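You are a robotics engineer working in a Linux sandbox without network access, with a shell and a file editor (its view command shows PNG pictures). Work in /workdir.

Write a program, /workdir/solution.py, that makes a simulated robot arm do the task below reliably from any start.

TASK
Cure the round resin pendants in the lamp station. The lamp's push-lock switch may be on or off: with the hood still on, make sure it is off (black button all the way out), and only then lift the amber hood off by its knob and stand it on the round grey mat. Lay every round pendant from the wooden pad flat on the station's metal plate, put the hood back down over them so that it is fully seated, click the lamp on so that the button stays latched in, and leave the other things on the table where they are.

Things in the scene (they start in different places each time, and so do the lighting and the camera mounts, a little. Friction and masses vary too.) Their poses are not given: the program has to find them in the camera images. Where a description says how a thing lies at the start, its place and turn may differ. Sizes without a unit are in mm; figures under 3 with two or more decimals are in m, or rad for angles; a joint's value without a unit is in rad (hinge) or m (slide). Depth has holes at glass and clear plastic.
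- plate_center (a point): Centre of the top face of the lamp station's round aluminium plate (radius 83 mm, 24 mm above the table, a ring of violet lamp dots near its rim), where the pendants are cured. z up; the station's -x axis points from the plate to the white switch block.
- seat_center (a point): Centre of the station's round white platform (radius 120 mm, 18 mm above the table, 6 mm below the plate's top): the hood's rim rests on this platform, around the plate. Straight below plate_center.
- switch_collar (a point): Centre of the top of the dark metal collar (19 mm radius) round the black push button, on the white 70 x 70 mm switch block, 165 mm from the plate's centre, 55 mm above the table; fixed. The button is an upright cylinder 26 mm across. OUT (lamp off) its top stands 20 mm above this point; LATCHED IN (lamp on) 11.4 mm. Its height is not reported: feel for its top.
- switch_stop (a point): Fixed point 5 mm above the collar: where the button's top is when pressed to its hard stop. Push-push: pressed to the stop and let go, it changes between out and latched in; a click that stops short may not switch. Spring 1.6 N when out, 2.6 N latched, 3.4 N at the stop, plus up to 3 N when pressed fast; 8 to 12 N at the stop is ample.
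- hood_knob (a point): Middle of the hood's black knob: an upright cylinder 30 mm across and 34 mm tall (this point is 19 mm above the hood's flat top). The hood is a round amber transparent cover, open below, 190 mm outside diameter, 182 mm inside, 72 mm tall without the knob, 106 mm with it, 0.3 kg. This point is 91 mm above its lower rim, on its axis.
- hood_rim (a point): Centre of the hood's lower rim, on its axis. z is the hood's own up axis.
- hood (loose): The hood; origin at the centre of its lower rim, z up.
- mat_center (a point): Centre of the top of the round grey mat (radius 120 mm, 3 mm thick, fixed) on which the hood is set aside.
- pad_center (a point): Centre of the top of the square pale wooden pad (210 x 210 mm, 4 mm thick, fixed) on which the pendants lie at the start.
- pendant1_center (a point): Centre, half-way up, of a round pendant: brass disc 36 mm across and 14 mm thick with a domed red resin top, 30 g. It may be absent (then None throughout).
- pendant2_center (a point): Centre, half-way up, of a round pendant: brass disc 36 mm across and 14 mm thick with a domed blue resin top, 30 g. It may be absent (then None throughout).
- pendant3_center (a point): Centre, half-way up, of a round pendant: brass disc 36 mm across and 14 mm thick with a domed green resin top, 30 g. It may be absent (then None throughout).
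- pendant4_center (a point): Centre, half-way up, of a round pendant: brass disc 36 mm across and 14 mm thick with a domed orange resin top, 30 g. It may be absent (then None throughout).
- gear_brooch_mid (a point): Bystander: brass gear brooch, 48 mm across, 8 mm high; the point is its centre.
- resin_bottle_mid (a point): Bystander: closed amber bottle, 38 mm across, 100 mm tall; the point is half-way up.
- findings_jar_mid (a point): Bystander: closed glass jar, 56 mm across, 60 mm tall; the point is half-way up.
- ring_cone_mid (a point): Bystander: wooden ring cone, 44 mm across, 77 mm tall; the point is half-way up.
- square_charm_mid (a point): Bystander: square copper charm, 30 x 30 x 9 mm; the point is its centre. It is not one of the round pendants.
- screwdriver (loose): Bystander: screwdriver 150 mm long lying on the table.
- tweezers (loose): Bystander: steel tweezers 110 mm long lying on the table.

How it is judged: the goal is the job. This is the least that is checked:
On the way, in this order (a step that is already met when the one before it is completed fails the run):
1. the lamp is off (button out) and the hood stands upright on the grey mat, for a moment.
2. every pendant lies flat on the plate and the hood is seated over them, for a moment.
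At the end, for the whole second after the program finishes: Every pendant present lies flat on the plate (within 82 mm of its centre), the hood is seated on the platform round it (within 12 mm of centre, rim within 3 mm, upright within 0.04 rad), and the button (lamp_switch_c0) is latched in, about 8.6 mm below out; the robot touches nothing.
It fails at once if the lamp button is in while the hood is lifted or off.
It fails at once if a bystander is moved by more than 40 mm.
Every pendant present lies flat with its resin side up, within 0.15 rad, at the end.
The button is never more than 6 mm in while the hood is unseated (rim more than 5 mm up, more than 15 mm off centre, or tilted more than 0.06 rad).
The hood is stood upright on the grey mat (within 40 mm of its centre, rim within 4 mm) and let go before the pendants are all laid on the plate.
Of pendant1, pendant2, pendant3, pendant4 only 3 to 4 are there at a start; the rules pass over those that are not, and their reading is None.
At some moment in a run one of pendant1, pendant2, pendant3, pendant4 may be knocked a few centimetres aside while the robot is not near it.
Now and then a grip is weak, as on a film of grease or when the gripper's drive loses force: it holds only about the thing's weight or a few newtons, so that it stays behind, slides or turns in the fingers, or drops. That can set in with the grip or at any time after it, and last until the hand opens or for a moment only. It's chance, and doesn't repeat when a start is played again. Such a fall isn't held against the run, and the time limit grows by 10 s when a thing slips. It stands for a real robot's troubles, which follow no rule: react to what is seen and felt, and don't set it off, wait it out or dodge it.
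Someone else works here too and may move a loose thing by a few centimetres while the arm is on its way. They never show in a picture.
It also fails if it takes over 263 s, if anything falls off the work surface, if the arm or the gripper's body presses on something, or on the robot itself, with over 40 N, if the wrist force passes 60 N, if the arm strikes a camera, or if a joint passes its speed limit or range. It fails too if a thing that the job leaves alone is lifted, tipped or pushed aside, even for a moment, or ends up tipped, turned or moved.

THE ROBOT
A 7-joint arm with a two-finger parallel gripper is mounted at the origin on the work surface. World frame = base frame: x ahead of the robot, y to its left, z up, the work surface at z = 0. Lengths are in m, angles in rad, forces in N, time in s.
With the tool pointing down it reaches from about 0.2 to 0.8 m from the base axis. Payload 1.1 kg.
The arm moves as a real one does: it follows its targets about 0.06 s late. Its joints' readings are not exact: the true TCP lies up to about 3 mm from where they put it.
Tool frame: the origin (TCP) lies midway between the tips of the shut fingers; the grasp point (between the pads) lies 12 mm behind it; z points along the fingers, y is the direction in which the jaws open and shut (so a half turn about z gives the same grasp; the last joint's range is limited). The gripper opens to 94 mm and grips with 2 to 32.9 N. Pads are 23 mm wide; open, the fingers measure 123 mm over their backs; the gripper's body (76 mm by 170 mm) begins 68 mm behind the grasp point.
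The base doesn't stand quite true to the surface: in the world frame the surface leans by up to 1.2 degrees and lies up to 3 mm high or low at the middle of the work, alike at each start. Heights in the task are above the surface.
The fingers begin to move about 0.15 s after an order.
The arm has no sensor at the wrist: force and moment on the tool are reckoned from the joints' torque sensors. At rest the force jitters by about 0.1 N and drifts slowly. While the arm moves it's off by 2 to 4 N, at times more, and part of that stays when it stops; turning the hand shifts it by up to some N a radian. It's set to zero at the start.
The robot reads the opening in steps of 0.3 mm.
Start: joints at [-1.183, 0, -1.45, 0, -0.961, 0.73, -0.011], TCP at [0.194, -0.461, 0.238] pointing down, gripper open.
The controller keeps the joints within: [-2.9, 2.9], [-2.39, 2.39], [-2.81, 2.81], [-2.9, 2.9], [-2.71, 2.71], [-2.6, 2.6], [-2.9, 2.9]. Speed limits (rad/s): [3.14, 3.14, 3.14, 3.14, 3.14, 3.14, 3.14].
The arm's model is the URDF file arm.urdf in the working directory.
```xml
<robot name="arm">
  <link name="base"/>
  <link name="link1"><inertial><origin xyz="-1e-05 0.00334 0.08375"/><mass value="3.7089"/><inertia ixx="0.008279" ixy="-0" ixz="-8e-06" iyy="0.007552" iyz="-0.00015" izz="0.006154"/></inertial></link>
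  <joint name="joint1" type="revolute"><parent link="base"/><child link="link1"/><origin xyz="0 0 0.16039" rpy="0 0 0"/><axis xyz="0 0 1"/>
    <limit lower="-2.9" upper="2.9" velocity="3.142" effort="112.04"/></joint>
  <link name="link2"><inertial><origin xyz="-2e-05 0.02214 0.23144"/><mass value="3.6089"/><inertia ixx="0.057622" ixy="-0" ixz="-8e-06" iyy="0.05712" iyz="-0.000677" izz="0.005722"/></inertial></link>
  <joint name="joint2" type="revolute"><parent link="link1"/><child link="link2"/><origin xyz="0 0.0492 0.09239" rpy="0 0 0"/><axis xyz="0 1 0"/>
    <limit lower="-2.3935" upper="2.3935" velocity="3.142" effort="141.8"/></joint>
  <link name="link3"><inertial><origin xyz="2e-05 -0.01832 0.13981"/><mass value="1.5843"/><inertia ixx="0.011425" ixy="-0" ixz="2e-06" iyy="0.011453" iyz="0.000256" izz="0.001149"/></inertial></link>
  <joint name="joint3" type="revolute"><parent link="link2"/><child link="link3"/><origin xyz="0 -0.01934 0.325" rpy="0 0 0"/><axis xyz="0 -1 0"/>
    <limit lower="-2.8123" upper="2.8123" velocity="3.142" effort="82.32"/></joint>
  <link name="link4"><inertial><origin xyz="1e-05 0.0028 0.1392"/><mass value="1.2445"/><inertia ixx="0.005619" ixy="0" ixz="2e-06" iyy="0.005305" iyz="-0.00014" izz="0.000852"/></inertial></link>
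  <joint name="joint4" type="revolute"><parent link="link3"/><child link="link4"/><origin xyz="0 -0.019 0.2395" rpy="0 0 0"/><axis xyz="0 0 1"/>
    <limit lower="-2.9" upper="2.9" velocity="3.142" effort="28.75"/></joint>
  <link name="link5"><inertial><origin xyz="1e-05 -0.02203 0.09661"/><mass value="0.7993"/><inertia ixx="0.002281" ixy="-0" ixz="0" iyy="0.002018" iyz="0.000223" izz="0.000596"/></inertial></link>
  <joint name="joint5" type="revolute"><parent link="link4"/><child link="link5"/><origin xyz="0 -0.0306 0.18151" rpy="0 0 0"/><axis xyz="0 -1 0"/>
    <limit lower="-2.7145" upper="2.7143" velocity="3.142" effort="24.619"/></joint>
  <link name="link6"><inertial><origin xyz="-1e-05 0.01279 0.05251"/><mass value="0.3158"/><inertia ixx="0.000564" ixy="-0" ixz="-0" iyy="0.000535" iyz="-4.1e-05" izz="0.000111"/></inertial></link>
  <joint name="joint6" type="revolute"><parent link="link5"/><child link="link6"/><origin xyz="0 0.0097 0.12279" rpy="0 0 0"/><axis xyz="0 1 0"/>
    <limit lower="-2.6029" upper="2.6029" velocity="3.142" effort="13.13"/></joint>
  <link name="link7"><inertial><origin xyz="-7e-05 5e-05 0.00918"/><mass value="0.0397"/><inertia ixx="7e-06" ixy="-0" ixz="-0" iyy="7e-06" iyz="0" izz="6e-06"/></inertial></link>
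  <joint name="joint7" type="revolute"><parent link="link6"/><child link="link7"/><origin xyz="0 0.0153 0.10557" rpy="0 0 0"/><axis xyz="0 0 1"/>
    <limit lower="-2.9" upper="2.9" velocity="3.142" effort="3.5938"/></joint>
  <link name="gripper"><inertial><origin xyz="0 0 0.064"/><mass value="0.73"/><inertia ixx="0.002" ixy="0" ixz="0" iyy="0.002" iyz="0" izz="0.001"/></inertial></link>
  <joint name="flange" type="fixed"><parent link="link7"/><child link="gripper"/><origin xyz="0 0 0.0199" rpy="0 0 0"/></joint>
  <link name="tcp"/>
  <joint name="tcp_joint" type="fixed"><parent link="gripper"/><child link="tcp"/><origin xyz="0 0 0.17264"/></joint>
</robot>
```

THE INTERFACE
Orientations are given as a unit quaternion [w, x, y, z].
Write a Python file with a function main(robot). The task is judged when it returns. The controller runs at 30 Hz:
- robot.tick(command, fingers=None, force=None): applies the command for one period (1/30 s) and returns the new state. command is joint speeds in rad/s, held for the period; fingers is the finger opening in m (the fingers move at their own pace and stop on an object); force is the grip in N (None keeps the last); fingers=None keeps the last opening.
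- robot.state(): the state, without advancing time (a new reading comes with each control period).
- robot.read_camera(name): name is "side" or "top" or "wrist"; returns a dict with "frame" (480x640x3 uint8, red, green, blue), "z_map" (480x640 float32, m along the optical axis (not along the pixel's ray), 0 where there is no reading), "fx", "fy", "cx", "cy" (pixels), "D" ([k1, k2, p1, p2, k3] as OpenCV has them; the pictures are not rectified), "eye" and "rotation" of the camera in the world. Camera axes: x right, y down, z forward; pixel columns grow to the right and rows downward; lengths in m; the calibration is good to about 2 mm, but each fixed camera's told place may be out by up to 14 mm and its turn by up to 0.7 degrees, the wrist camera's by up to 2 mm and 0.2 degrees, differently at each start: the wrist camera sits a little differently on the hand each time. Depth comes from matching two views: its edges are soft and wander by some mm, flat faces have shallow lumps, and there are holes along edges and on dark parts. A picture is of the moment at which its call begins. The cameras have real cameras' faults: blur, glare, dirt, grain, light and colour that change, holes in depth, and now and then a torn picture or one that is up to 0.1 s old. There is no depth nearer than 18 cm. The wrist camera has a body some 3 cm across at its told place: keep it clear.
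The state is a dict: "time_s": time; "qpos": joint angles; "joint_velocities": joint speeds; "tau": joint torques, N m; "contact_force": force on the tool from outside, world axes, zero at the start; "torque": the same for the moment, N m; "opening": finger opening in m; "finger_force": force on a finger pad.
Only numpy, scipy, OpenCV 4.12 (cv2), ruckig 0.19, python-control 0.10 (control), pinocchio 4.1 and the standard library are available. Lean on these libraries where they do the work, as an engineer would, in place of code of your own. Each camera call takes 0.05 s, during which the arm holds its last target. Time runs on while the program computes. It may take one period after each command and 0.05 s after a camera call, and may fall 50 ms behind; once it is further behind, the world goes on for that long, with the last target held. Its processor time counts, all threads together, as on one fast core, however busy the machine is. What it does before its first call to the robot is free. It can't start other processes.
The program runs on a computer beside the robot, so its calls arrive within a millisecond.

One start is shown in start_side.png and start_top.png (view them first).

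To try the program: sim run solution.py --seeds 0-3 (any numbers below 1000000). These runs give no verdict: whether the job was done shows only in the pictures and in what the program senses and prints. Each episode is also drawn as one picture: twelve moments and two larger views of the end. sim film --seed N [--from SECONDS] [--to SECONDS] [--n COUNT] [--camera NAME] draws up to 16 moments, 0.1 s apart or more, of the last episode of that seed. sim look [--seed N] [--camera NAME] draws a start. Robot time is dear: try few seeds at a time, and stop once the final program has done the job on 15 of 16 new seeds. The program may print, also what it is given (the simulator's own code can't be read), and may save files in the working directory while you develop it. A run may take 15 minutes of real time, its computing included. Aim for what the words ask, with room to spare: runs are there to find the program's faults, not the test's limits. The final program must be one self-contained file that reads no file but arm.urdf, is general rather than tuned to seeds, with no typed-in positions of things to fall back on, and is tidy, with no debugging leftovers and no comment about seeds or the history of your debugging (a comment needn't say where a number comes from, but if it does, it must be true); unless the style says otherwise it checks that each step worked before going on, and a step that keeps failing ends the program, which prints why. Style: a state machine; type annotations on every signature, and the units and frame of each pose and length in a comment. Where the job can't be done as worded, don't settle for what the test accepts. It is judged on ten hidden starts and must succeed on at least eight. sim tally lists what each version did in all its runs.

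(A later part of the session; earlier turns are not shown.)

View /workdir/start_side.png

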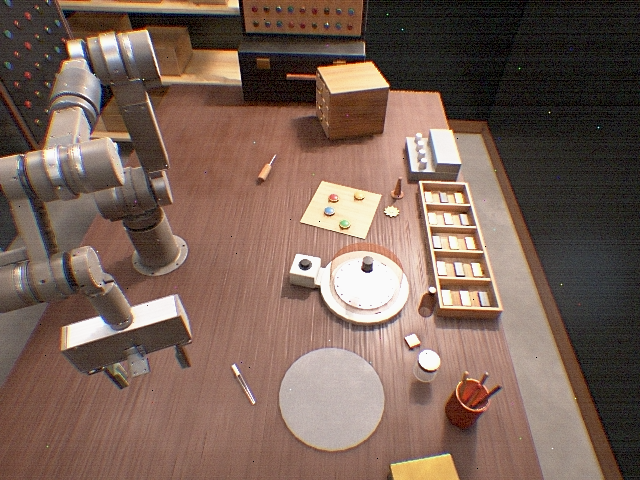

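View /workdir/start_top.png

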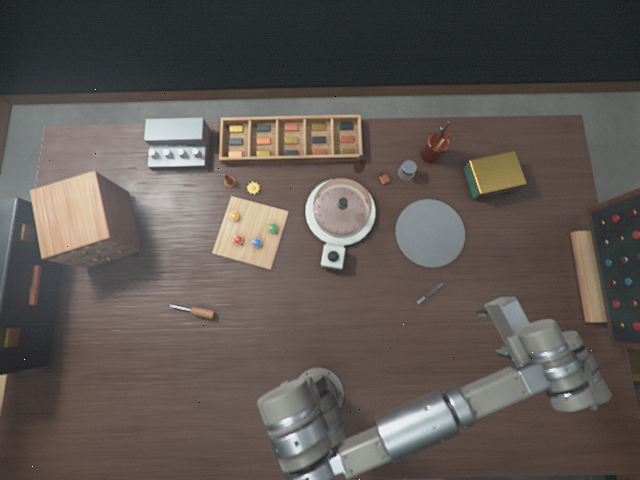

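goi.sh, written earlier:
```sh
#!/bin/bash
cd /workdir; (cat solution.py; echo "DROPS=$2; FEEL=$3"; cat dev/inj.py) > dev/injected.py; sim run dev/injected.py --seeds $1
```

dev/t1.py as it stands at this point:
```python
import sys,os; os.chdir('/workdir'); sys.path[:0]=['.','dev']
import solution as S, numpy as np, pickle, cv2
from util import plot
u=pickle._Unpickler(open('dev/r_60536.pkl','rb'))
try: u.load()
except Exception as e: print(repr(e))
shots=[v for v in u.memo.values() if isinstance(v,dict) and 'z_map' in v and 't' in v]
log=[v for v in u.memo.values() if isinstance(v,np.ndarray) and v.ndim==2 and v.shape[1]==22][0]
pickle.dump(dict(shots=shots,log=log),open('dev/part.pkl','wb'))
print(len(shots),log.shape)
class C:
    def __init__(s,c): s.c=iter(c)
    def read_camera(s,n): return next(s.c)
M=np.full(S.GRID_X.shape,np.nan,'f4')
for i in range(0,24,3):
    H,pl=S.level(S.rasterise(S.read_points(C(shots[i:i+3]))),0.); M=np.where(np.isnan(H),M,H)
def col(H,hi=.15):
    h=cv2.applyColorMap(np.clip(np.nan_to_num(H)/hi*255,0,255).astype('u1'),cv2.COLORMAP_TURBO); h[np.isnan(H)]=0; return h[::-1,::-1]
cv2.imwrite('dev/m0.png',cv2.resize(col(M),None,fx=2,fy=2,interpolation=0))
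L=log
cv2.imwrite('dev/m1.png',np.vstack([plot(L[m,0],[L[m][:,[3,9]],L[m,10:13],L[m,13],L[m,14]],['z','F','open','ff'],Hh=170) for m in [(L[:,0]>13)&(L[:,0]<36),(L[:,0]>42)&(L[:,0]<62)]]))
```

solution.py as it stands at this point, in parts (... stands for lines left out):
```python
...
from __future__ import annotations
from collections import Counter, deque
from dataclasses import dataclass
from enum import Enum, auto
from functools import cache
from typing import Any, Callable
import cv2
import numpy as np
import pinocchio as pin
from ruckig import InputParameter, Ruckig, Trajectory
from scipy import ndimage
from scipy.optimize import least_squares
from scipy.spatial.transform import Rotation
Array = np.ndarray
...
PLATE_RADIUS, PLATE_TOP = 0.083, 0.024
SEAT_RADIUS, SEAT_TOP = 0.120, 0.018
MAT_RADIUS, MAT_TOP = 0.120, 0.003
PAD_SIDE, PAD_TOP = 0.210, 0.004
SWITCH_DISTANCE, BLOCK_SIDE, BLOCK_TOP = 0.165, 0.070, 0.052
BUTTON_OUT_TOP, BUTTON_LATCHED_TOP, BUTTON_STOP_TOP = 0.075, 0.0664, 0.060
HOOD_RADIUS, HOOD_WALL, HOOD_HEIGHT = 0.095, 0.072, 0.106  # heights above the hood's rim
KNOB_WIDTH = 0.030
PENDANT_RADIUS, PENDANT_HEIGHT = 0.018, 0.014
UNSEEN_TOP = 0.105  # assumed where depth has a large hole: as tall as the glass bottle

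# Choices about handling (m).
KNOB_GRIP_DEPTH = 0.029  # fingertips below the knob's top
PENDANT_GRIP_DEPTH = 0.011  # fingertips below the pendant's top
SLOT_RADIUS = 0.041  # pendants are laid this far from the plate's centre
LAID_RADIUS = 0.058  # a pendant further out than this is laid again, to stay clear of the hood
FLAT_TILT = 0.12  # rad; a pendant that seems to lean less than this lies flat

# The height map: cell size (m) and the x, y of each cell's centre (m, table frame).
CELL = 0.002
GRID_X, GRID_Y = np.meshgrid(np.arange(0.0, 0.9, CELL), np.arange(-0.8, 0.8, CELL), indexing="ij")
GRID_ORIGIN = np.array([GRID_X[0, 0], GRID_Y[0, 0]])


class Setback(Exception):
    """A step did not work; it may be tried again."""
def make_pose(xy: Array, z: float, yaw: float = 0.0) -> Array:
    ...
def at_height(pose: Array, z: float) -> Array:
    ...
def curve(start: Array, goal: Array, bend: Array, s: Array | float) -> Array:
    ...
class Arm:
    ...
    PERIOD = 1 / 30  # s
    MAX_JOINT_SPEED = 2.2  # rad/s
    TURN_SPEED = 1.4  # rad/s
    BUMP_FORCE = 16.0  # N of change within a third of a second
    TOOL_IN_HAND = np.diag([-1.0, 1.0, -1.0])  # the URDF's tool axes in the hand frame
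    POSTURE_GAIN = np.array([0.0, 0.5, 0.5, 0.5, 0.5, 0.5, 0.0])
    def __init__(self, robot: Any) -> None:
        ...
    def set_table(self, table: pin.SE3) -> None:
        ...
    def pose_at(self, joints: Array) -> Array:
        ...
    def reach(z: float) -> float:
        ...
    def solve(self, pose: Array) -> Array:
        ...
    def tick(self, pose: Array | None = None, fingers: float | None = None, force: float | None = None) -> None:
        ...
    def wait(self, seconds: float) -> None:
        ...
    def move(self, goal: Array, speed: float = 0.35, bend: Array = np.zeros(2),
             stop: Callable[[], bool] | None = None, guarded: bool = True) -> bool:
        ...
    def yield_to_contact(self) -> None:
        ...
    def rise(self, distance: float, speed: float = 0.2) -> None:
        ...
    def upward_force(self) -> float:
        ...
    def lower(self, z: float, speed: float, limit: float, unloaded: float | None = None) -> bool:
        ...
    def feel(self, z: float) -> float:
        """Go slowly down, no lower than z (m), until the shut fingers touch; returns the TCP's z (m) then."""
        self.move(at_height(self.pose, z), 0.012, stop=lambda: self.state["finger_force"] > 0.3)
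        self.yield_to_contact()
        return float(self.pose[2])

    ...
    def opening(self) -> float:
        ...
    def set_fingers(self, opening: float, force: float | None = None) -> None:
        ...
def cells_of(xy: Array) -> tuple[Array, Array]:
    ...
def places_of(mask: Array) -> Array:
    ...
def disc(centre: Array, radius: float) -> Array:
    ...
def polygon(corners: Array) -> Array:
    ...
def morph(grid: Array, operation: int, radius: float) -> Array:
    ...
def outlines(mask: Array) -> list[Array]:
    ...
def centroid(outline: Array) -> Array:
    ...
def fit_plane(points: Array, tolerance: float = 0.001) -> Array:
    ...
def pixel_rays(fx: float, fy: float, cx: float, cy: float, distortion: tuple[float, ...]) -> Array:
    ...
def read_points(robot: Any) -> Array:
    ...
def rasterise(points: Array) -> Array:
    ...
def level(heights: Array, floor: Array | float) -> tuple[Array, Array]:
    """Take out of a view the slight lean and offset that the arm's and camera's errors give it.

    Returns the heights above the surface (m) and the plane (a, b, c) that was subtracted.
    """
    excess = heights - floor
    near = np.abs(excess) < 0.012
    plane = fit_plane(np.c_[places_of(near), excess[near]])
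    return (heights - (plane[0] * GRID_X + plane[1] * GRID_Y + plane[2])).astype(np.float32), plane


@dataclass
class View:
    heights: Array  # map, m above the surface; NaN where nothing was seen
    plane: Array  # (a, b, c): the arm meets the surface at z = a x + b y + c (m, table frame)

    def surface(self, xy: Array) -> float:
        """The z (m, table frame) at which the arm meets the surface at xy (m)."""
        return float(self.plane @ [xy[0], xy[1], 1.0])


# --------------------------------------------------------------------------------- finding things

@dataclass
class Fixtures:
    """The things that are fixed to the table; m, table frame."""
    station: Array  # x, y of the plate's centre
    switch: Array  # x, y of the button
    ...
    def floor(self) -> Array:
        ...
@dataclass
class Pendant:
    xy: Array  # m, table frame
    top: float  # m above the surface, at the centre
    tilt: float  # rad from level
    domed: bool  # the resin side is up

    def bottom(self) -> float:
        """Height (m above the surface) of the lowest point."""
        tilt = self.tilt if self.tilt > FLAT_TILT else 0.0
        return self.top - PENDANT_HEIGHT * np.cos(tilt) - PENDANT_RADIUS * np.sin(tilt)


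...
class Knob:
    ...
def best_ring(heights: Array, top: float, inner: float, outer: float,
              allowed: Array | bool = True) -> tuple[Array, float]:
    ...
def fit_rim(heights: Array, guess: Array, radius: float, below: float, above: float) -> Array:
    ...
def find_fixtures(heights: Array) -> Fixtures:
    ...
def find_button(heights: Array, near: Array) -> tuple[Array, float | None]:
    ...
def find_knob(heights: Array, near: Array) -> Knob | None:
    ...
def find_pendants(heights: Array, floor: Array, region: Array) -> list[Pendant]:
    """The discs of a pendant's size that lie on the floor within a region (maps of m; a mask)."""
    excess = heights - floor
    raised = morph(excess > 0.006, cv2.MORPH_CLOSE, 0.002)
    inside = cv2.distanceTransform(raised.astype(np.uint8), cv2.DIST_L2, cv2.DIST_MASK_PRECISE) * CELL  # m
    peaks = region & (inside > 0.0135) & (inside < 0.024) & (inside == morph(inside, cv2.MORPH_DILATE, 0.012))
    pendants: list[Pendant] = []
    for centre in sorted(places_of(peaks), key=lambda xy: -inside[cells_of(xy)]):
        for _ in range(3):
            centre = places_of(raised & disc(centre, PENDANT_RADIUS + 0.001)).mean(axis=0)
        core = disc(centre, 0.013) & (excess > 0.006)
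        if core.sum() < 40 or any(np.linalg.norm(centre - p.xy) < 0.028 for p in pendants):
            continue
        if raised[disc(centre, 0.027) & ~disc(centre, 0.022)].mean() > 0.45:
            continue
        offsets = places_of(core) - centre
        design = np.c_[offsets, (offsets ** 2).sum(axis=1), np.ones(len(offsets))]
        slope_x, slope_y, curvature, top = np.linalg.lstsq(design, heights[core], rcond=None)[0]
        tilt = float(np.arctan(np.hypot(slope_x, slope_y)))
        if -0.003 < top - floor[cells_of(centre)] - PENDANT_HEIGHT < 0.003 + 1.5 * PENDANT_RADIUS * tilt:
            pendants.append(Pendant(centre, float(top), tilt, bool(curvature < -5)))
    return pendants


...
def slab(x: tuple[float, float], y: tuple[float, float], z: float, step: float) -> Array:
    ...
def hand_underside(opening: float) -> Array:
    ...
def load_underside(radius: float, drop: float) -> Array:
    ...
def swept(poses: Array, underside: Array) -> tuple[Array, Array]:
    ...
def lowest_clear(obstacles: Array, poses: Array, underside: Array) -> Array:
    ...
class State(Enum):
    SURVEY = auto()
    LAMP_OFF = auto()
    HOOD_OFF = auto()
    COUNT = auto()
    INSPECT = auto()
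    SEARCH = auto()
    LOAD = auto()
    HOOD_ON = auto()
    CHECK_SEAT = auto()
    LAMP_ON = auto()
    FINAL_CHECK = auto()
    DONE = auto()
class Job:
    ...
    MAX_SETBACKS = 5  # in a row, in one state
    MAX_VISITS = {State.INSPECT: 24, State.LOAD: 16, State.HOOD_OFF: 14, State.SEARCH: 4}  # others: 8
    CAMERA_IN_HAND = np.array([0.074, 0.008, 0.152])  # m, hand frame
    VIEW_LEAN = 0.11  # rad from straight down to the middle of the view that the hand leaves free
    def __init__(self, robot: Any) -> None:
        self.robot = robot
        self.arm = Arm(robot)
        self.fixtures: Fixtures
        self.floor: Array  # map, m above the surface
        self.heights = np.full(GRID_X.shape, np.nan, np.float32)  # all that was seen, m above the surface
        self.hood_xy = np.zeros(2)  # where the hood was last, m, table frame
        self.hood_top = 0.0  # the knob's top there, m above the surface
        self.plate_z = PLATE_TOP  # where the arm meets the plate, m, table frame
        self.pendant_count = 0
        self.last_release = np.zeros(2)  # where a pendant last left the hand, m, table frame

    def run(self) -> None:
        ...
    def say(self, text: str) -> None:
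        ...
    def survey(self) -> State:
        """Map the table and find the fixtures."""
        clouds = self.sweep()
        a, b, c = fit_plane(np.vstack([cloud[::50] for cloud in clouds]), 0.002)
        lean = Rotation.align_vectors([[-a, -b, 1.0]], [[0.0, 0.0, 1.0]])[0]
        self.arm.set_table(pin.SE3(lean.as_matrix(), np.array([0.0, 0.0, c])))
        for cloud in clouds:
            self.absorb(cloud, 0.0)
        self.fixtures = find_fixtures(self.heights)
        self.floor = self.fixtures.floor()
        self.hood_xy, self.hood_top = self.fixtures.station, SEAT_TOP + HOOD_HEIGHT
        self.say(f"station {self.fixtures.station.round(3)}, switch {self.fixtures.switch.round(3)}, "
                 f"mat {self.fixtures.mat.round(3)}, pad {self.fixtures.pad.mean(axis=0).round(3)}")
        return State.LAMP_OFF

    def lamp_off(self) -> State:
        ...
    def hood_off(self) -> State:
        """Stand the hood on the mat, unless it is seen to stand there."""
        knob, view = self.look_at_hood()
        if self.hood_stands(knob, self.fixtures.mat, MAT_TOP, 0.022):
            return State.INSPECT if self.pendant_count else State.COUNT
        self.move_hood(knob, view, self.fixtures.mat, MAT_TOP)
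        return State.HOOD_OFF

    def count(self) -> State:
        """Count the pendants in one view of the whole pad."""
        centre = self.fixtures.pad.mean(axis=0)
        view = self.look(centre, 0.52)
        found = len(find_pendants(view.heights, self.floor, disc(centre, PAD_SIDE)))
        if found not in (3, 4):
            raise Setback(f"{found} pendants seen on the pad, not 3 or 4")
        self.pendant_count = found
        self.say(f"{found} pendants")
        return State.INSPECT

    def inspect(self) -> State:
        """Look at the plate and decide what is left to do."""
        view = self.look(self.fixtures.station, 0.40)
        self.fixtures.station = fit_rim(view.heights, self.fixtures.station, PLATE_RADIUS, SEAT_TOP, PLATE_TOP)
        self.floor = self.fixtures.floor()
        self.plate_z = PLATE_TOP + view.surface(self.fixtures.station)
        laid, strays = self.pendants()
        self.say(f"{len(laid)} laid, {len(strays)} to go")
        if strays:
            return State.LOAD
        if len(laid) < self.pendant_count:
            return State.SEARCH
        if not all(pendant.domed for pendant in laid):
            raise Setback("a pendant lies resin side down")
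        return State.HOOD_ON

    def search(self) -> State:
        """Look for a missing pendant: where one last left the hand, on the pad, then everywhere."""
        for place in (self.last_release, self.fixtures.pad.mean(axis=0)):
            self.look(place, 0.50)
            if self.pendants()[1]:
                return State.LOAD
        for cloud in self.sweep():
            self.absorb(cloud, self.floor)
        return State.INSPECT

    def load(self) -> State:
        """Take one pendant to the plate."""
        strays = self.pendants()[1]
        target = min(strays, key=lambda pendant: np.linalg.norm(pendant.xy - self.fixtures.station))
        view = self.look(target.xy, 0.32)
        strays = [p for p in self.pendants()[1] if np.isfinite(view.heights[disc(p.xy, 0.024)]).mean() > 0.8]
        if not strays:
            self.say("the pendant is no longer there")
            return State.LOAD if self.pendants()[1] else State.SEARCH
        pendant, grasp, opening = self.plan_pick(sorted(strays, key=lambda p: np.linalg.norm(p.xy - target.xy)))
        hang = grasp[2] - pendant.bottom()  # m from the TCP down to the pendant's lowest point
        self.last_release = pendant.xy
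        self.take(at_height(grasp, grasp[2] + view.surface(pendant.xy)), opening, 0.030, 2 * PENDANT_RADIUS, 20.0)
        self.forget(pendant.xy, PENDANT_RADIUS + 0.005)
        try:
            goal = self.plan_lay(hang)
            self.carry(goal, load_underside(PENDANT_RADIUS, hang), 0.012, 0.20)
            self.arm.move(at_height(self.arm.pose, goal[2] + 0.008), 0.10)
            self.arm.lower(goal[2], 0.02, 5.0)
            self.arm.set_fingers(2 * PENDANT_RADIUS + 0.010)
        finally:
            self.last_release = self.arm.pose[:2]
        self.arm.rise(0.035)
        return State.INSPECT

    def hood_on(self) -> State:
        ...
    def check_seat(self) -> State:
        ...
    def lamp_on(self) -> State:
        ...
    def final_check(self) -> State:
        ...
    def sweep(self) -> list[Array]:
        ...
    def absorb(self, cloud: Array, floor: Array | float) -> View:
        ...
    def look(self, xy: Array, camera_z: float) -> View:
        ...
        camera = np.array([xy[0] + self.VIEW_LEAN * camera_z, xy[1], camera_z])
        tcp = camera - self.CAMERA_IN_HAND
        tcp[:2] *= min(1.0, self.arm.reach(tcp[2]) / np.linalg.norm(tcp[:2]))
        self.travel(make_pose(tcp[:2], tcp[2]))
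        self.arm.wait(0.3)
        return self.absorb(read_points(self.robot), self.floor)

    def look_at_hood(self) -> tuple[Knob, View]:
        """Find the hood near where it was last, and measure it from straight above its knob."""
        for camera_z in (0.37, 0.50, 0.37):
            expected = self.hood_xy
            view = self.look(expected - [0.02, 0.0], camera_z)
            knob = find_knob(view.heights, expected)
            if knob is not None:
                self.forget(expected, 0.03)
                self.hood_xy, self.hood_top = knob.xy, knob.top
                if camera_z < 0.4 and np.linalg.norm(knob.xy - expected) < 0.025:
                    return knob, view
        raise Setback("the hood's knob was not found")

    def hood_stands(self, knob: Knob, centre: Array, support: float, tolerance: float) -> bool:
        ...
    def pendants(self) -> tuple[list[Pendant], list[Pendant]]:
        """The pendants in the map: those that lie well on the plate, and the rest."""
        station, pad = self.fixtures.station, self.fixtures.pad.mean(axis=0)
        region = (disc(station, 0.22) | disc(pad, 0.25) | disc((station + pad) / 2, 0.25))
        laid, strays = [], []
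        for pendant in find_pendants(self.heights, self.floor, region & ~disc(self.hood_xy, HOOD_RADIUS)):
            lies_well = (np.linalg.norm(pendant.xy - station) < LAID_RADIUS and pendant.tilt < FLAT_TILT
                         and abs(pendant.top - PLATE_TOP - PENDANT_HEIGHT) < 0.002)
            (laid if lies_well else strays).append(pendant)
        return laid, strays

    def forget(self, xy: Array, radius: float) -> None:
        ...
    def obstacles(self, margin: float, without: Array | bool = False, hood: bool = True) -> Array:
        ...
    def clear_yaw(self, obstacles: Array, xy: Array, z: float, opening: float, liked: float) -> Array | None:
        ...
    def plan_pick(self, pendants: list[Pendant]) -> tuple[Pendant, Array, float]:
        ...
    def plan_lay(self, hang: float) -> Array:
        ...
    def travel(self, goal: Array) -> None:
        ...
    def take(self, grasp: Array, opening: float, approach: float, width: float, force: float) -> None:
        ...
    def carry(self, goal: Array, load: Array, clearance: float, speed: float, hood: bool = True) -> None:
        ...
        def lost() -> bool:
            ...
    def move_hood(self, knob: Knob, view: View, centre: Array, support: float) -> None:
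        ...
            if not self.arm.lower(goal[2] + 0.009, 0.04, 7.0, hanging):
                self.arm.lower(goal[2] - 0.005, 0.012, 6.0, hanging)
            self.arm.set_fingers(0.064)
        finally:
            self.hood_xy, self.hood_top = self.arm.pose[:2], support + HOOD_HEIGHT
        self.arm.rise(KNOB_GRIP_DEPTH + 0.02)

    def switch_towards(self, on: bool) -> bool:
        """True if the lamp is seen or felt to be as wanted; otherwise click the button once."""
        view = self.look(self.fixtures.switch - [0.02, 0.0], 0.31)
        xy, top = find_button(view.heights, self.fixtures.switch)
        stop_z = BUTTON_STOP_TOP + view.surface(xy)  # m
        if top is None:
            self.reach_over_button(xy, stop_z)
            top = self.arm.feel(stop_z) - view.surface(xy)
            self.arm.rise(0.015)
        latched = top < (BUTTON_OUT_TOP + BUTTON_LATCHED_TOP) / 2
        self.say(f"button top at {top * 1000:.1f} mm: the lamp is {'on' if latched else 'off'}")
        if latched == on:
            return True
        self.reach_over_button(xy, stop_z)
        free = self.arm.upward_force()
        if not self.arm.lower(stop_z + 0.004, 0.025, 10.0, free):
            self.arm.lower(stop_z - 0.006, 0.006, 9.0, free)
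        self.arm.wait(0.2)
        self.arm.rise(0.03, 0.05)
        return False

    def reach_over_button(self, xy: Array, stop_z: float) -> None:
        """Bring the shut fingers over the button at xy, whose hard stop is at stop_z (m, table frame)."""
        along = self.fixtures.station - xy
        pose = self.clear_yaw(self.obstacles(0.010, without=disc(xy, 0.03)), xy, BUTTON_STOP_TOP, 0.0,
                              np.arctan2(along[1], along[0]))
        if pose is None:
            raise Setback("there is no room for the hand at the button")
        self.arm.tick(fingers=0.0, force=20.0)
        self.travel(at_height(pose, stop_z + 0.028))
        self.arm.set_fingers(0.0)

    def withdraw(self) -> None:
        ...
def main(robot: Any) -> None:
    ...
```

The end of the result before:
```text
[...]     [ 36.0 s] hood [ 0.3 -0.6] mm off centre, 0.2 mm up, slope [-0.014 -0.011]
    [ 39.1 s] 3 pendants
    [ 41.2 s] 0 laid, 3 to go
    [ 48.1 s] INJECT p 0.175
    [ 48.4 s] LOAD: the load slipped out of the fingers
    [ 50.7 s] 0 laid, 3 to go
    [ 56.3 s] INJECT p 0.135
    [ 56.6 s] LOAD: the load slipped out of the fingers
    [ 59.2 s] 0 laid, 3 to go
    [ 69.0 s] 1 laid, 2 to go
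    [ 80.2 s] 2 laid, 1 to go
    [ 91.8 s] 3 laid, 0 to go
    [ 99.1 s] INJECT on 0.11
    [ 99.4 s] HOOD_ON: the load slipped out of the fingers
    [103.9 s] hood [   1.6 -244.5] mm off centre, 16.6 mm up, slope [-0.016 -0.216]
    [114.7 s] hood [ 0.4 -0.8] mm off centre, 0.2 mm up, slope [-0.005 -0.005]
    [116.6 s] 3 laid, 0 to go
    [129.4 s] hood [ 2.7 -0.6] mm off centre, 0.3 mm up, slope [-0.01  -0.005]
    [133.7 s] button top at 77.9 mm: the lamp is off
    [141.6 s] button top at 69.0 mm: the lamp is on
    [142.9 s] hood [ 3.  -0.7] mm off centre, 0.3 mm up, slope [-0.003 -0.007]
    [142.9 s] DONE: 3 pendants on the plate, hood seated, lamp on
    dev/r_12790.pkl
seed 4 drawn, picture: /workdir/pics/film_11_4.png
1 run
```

```bash
cd /workdir; sim film --seed 4 --from 98.8 --to 110 --n 16 --camera side;  python3 - <<'E'
exec(open('dev/rp.py').read())
o=load(12790); L=o['log']; ts=[s['t'] for s in o['shots'][::3]]; print(np.round(ts,1))
np.set_printoptions(suppress=True,linewidth=200)
m=(L[:,0]>15.2)&(L[:,0]<16); print(L[m][:,[0,3,9,12,13,14]].round(4))
m=(L[:,0]>135)&(L[:,0]<137.8); print(L[m][::3,[0,3,9,12,13,14]].round(4))
ims=[col(view(o,i)[0])[50:300,200:650] for i,t in enumerate(ts) if 22<t<27 or 50<t<62 or 100<t<105]
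ims+=[ims[0]*0]*(12-len(ims))
cv2.imwrite('dev/m0.png',np.vstack([np.hstack(ims[k:k+4]) for k in (0,4,8)]))
E
```

View /workdir/dev/m0.png

```text
picture: /workdir/pics/part_1_4.png
[  2.3   3.7   5.1   6.4   7.8   9.2  10.6  13.   17.1  23.6  25.   26.3
  36.   39.1  41.2  43.4  50.7  52.1  59.2  60.6  69.   71.2  80.2  82.6
  91.8  93.7 101.3 102.6 103.9 114.7 116.6 118.5 129.4 130.9 138.1 142.9]
[[15.2167  0.078   0.0809 -0.2378  0.0006  0.    ]
 [15.25    0.0776  0.0802 -1.1469  0.0006  0.    ]
 [15.2833  0.0772  0.0795 -0.951   0.0006  0.    ]
 [15.3167  0.0768  0.0789  0.0346  0.0006  0.    ]
 [15.35    0.0764  0.0784  2.4967  0.0006  0.9809]
 [15.3833  0.0784  0.0781  2.5441  0.0006  0.832 ]
 [15.4167  0.0785  0.0782  3.6269  0.0006  0.8553]
 [15.45    0.0788  0.0781  3.058   0.0006  0.778 ]
 [15.4833  0.0797  0.0781  2.6479  0.0006  0.8338]
 [15.5167  0.0815  0.0781  2.6528  0.0006  0.8194]
 [15.55    0.0837  0.0781  2.5598  0.0006  0.7838]
 [15.5833  0.0862  0.0784  1.2738  0.0006  0.4782]
 [15.6167  0.0887  0.0796  0.0734  0.0006  0.    ]
 [15.65    0.0909  0.0816  0.5295  0.0006  0.    ]
 [15.6833  0.0924  0.0842  0.551   0.0006  0.    ]
 [15.7167  0.0931  0.0869  0.66    0.0006  0.    ]
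 [15.75    0.0934  0.0893  0.4126  0.0006  0.    ]
 [15.7833  0.0934  0.0909  1.7773  0.0006  0.    ]
 [15.8167  0.0934  0.0919  0.947   0.0006  0.    ]
 [15.85    0.0937  0.0924  1.2217  0.0006  0.    ]
 [15.8833  0.0944  0.0927  0.7495  0.0006  0.    ]
 [15.9167  0.0957  0.0933 -0.34    0.0006  0.    ]
 [15.95    0.0978  0.0947 -1.6702  0.0006  0.    ]
 [15.9833  0.1007  0.0973 -2.6926  0.0006  0.    ]]
[[135.0167   0.0751   0.0772   2.0952   0.0006   1.1892]
 [135.1167   0.0726   0.0748   3.7314   0.0006   1.3903]
 [135.2167   0.0701   0.0723   3.3483   0.0006   1.5789]
 [135.3167   0.0676   0.0697   2.9786   0.0006   1.7293]
 [135.4167   0.0652   0.0671   4.9175   0.0006   1.8469]
 [135.5167   0.0647   0.0653   2.7639   0.0006   1.6958]
 [135.6167   0.0643   0.0652   2.6244   0.0006   1.6018]
 [135.7167   0.0637   0.0651   2.9      0.0006   1.6903]
 [135.8167   0.0631   0.0642   3.4086   0.0006   1.8132]
 [135.9167   0.0625   0.0636   7.5426   0.0006   3.8318]
 [136.0167   0.0619   0.0635   9.776    0.0006   4.8424]
 [136.1167   0.0635   0.0635  10.0696   0.0006   5.0218]
 [136.2167   0.0635   0.0635  10.1705   0.0006   5.0273]
 [136.3167   0.0639   0.0635  10.076    0.0006   5.0279]
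 [136.4167   0.0679   0.0635   9.7941   0.0006   4.998 ]
 [136.5167   0.0729   0.0642   2.7867   0.0006   1.3299]
 [136.6167   0.0779   0.0688   0.2567   0.0006   0.3176]
 [136.7167   0.0829   0.0758  -0.5097   0.0006   0.    ]
 [136.8167   0.0879   0.0833  -0.6793   0.0006   0.    ]
 [136.9167   0.0925   0.0899   0.0807   0.0006   0.    ]
 [137.0167   0.0935   0.094   -0.797    0.0006   0.    ]
 [137.1167   0.0945   0.0945  -1.137    0.0006   0.    ]
 [137.2167   0.1007   0.0985  -1.8537   0.0006   0.    ]
 [137.3167   0.1139   0.1104  -1.7793   0.0006   0.    ]
 [137.4167   0.131    0.1268   0.1631   0.0006   0.    ]
 [137.5167   0.1464   0.1447   0.685    0.0006   0.    ]
 [137.6167   0.1554   0.1584  -0.1131   0.0006   0.    ]
 [137.7167   0.1579   0.1642   0.3543   0.0006   0.    ]]
```

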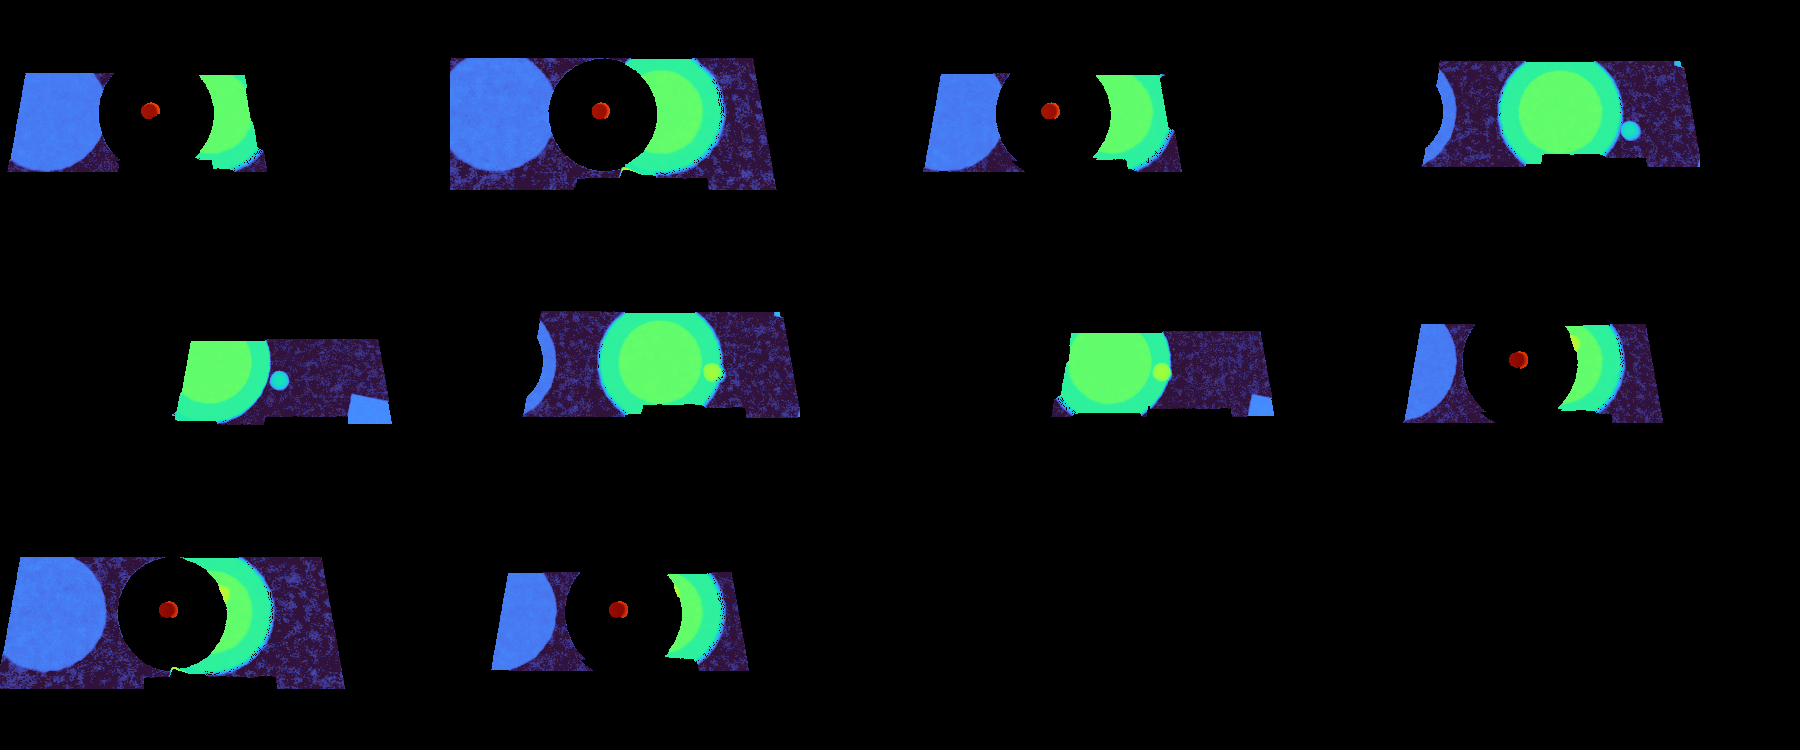

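```bash
cd /workdir; python3 - <<'E'
s=open('solution.py').read()
def rep(a,b):
    global s
    assert s.count(a)==1,(s.count(a),a); s=s.replace(a,b)
rep('''        self.move(at_height(self.pose, z), 0.012, stop=lambda: self.state["finger_force"] > 0.3)
''','''        if self.move(at_height(self.pose, z), 0.012, stop=lambda: self.state["finger_force"] > 0.3):
            raise Setback("the fingers felt nothing")
''')
a=s.index('    def switch_towards'); b=s.index('        latched = top <')
s=s[:a]+'''    def switch_towards(self, on: bool) -> bool:
        """True if the lamp is found to be as wanted; otherwise click the button once.

        The button's top is felt if it gives no depth, and also the first time that it does: the
        difference between sight and touch tells how far the fingertips are from their reckoned height.
        """
        view = self.look(self.fixtures.switch - KNOB_VIEW_SHIFT, BUTTON_VIEW)
        xy, top = find_button(view.heights, self.fixtures.switch)
        if top is None or self.tip_error is None:
            self.reach_over_button(xy, view)
            felt = self.arm.feel(BUTTON_STOP_TOP + self.surface(view, xy)) - self.surface(view, xy)  # m
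            self.arm.rise(0.012)
            if top is None:
                top = felt
            elif abs(felt - top) < 0.007:
                self.tip_error = felt - top
            else:
                raise Setback(f"the button is seen at {top * 1000:.1f} mm but felt at {felt * 1000:.1f} mm")
'''+s[b:]
rep('''        self.reach_over_button(xy, stop_z)
        free =''','''        self.reach_over_button(xy, view)
        stop_z = BUTTON_STOP_TOP + self.surface(view, xy)  # m
        free =''')
rep('''stop_z: float) -> None:
        """Bring the shut fingers over the button at xy, whose hard stop is at stop_z (m, table frame)."""''','''view: View) -> None:
        """Bring the shut fingers to just above the button at xy (m, table frame)."""''')
rep('''        self.travel(at_height(pose, stop_z + 0.028))
''','''        self.travel(at_height(pose, BUTTON_OUT_TOP + 0.012 + self.surface(view, xy)))
''')
a=s.index("    plane: Array  # (a, b, c): the arm"); b=s.index("# --------------------------------------------------------------------------------- finding")
s=s[:a]+'''    plane: Array  # (a, b, c): the surface was seen at z = a x + b y + c (m, table frame)


'''+s[b:]
for v in ('self.fixtures.station','pendant.xy','xy'):
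    s=s.replace(f'view.surface({v})',f'self.surface(view, {v})')
rep('''    def look_at_hood(self)''','''    def surface(self, view: View, xy: Array) -> float:
        """The TCP's z (m, table frame) at which the fingertips would meet the bare table at xy (m)."""
        return float(view.plane @ [xy[0], xy[1], 1.0]) + (self.tip_error or 0.0)

    def look_at_hood(self)''')
rep('''        self.pendant_count = 0
''','''        self.tip_error: float | None = None  # how much higher the fingertips touch a thing than it is seen, m
        self.pendant_count = 0
''')
rep('''FLAT_TILT =''','''FLAT_TILT =''')
rep('''
# The height map: cell''','''
# Heights of the wrist camera for each kind of look (m above the table).
BUTTON_VIEW, PENDANT_VIEW, HOOD_VIEW, PLATE_VIEW, WIDE_VIEW = 0.31, 0.32, 0.37, 0.40, 0.52
UPRIGHT_VIEW_SHIFT = np.array([-0.02, 0.0])  # m, table frame; puts the camera nearly over a tall thing

# The height map: cell''')
rep('self.fixtures.switch - KNOB_VIEW_SHIFT','self.fixtures.switch + UPRIGHT_VIEW_SHIFT')
rep('expected - [0.02, 0.0]','expected + UPRIGHT_VIEW_SHIFT')
rep('(0.37, 0.50, 0.37)','(HOOD_VIEW, WIDE_VIEW, HOOD_VIEW)')
rep('''if camera_z < 0.4 and np.linalg.norm(knob.xy - expected) < 0.025:''','''if camera_z == HOOD_VIEW and np.linalg.norm(knob.xy - expected) < 0.04:''')
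rep('self.fixtures.station, 0.40)','self.fixtures.station, PLATE_VIEW)')
rep('place, 0.50)','place, WIDE_VIEW)')
rep('target.xy, 0.32)','target.xy, PENDANT_VIEW)')
a=s.index('    def count(self)'); b=s.index('    def inspect')
s=s[:a]+'''    def count(self) -> State:
        """Count the pendants twice, in the map and in a fresh view of the pad; either may miss a knocked one."""
        centre = self.fixtures.pad.mean(axis=0)
        maps = (self.heights, self.look(centre, WIDE_VIEW).heights)
        found = max(sum(pendant.lies_on(self.floor[cells_of(pendant.xy)])
                        for pendant in find_pendants(heights, self.floor, disc(centre, PAD_SIDE))) for heights in maps)
        if found < 3:
            raise Setback(f"only {found} pendants are seen at the pad")
        self.pendant_count = min(found, 4)
        self.say(f"{self.pendant_count} pendants")
        return State.INSPECT

'''+s[b:]
rep('''    def bottom(self)''','''    def lies_on(self, support: float) -> bool:
        """Whether it lies flat on a support of this height (m above the surface)."""
        return bool(self.tilt < FLAT_TILT and abs(self.top - support - PENDANT_HEIGHT) < 0.002)

    def bottom(self)''')
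rep('''            lies_well = (np.linalg.norm(pendant.xy - station) < LAID_RADIUS and pendant.tilt < FLAT_TILT
                         and abs(pendant.top - PLATE_TOP - PENDANT_HEIGHT) < 0.002)
''','''            lies_well = pendant.lies_on(PLATE_TOP) and np.linalg.norm(pendant.xy - station) < LAID_RADIUS
''')
rep('if -0.003 < top - floor','if -0.0025 < top - floor')
open('solution.py','w').write(s)
E
pyflakes solution.py; python3 - <<'E'
exec(open('/workdir/dev/rp.py').read())
for n in (12840,12719,12760,12732,12755,12741,12790):
    o=load(n); M=np.full(S.GRID_X.shape,np.nan,'f4')
    for i in range(7):
        H=view(o,i,0.)[0]; M=np.where(np.isnan(H),M,H)
    P=S.find_pendants(M,o['floor'],np.ones(M.shape,bool))
    L=o['log']; g=(L[:,14]>10); lab,k=S.ndimage.label(g)
    m=(L[:,13]<.002)&(L[:,14]>.3); i=np.flatnonzero(m&(L[:,0]>60))[0]
    print(n,[(round(float(p.top)*1e3,1),round(p.tilt,2),p.domed) for p in P],'carry z',[round(L[lab==j,3].max()*1e3) for j in range(1,k+1)],'touch',round(L[i,9]*1e3,1))
# touching pendants, made by copying one in a real view
o=load(12732); H=view(o,12)[0]; fl=o['floor']; P=S.find_pendants(H,fl,np.ones(H.shape,bool)); p=P[0]
E=np.where(S.disc(p.xy,.024),np.nan_to_num(H-fl),0); c=o['F'].pad.mean(0); sh=np.rint((c-p.xy)/.002).astype(int); E=np.roll(E,sh,(0,1))
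for name,offs in dict(pair=[(0,0),(18,0)],diag=[(0,0),(13,13)],tri=[(0,0),(18,0),(9,16)],line=[(0,0),(18,0),(-18,0)]).items():
    G=fl+np.max([np.roll(E,d,(0,1)) for d in offs],0)
    Q=S.find_pendants(G.astype('f4'),fl,np.ones(H.shape,bool)); print(name,[(((q.xy-c)*1e3).round(1).tolist(),round(q.tilt,2),q.domed) for q in Q])
E
```

```text
12840 [(18.2, 0.0, True), (18.1, 0.03, True), (18.2, 0.01, True), (18.5, 0.02, True)] carry z [126, 39, 39, 39, 39, 140] touch 73.8
12719 [(18.1, 0.01, True), (18.0, 0.01, True), (18.3, 0.04, True), (18.2, 0.02, True)] carry z [126, 39, 39, 39, 8, 39, 140] touch 73.1
12760 [(18.6, 0.03, True), (18.0, 0.05, True), (18.3, 0.02, True)] carry z [126, 40, 40, 40, 140] touch 75.6
12732 [(18.1, 0.02, True), (17.8, 0.03, True), (18.2, 0.03, True), (18.4, 0.01, True)] carry z [126, 40, 40, 40, 40, 140] touch 73.6
12755 [(18.2, 0.01, True), (18.0, 0.02, True), (18.2, 0.03, True)] carry z [126, 40, 40, 39, 140] touch 74.4
12741 [(18.4, 0.02, True), (18.4, 0.02, True), (18.3, 0.01, True), (18.3, 0.02, True)] carry z [126, 8, 64, 40, 40, 8, 140] touch 78.4
12790 [(18.4, 0.03, True), (18.3, 0.01, True), (17.7, 0.02, True)] carry z [126, 129, 40, 40, 40, 40, 40, 140, 141, 140] touch 78.6
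pair [([-0.2, 0.1], 0.04, True), ([34.9, 0.1], 0.04, True)]
diag [([-0.7, 0.2], 0.03, True), ([25.0, 25.9], 0.05, True)]
tri [([0.1, 0.5], 0.03, True), ([34.3, 0.6], 0.05, True), ([17.1, 31.2], 0.07, True)]
line [([-36.2, 0.1], 0.04, True), ([-0.5, 0.2], 0.03, True), ([34.9, 0.1], 0.04, True)]
```

```bash
cd /workdir; python3 - <<'E'
s=open('solution.py').read()
s=s.replace('''        maps = (self.heights, self.look(centre, WIDE_VIEW).heights)
''','''        surveyed = self.heights.copy()
        maps = (surveyed, self.look(centre, WIDE_VIEW).heights)
''')
open('solution.py','w').write(s)
r=open('dev/inj.py').read()
r=r.replace("    job=[]\n","""    job=[]
    if RIM:
        G=globals(); pl=Job.plan_lay; cs=Job.check_seat; st={'n':0}
        def plan_lay(s,h):
            if len(s.pendants()[0])==s.pendant_count-1 and st['n']==0 and not drops:
                st['n']=1; G['LAID_RADIUS']=.09; p=pl(s,h); d=p[:2]-s.fixtures.station; p[:2]=s.fixtures.station+d/np.linalg.norm(d)*RIM; return p
            return pl(s,h)
        def check_seat(s): G['LAID_RADIUS']=.058; return cs(s)
        Job.plan_lay=plan_lay; Job.check_seat=check_seat
""")
open('dev/inj.py','w').write(r)
E
dev/goi.sh 6 "[('p',.160),('p',.119)]" "False; RIM=.079"
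```

```text
seed 6: ran (126.19 s, 1.02 s of it while the program computed)
  peaks (forces smoothed over 0.04 s; joint_speed as a share of its limit): {'wrist_N': 7.32, 'joint_speed': 0.52}; upsets: ['pendant1 knocked at 19.1 s']
  printed:
    [ 10.6 s] station [ 0.57  -0.047], switch [ 0.408 -0.082], mat [0.501 0.432], pad [ 0.44  -0.312]
    [ 17.1 s] button top at 65.7 mm: the lamp is on
    [ 22.0 s] button top at 74.9 mm: the lamp is off
    [ 23.4 s] hood [  70.5 -479.5] mm off centre, 14.6 mm up, slope [-0.001 -0.   ]
    [ 35.3 s] hood [-1.4 -1. ] mm off centre, -0.3 mm up, slope [-0.002  0.006]
    [ 38.4 s] 4 pendants
    [ 40.3 s] 0 laid, 3 to go
    [ 46.0 s] INJECT p 0.16
    [ 46.4 s] LOAD: the load slipped out of the fingers
    [ 48.6 s] 0 laid, 3 to go
    [ 54.2 s] INJECT p 0.119
    [ 54.6 s] LOAD: the load slipped out of the fingers
    [ 57.0 s] 0 laid, 3 to go
    [ 66.7 s] 1 laid, 2 to go
    [ 76.6 s] 2 laid, 1 to go
    [ 81.9 s] LOAD: the load slipped out of the fingers
    [ 84.7 s] 2 laid, 0 to go
    [ 97.1 s] 3 laid, 0 to go
    [102.0 s] the pendant is no longer there
    [119.4 s] 3 laid, 0 to go
    [124.3 s] the pendant is no longer there
    [124.3 s] GAVE UP: SEARCH was tried 4 times and its result does not hold
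    dev/r_13053.pkl
seed 6 drawn, picture: /workdir/pics/film_12_6.png
1 run
```

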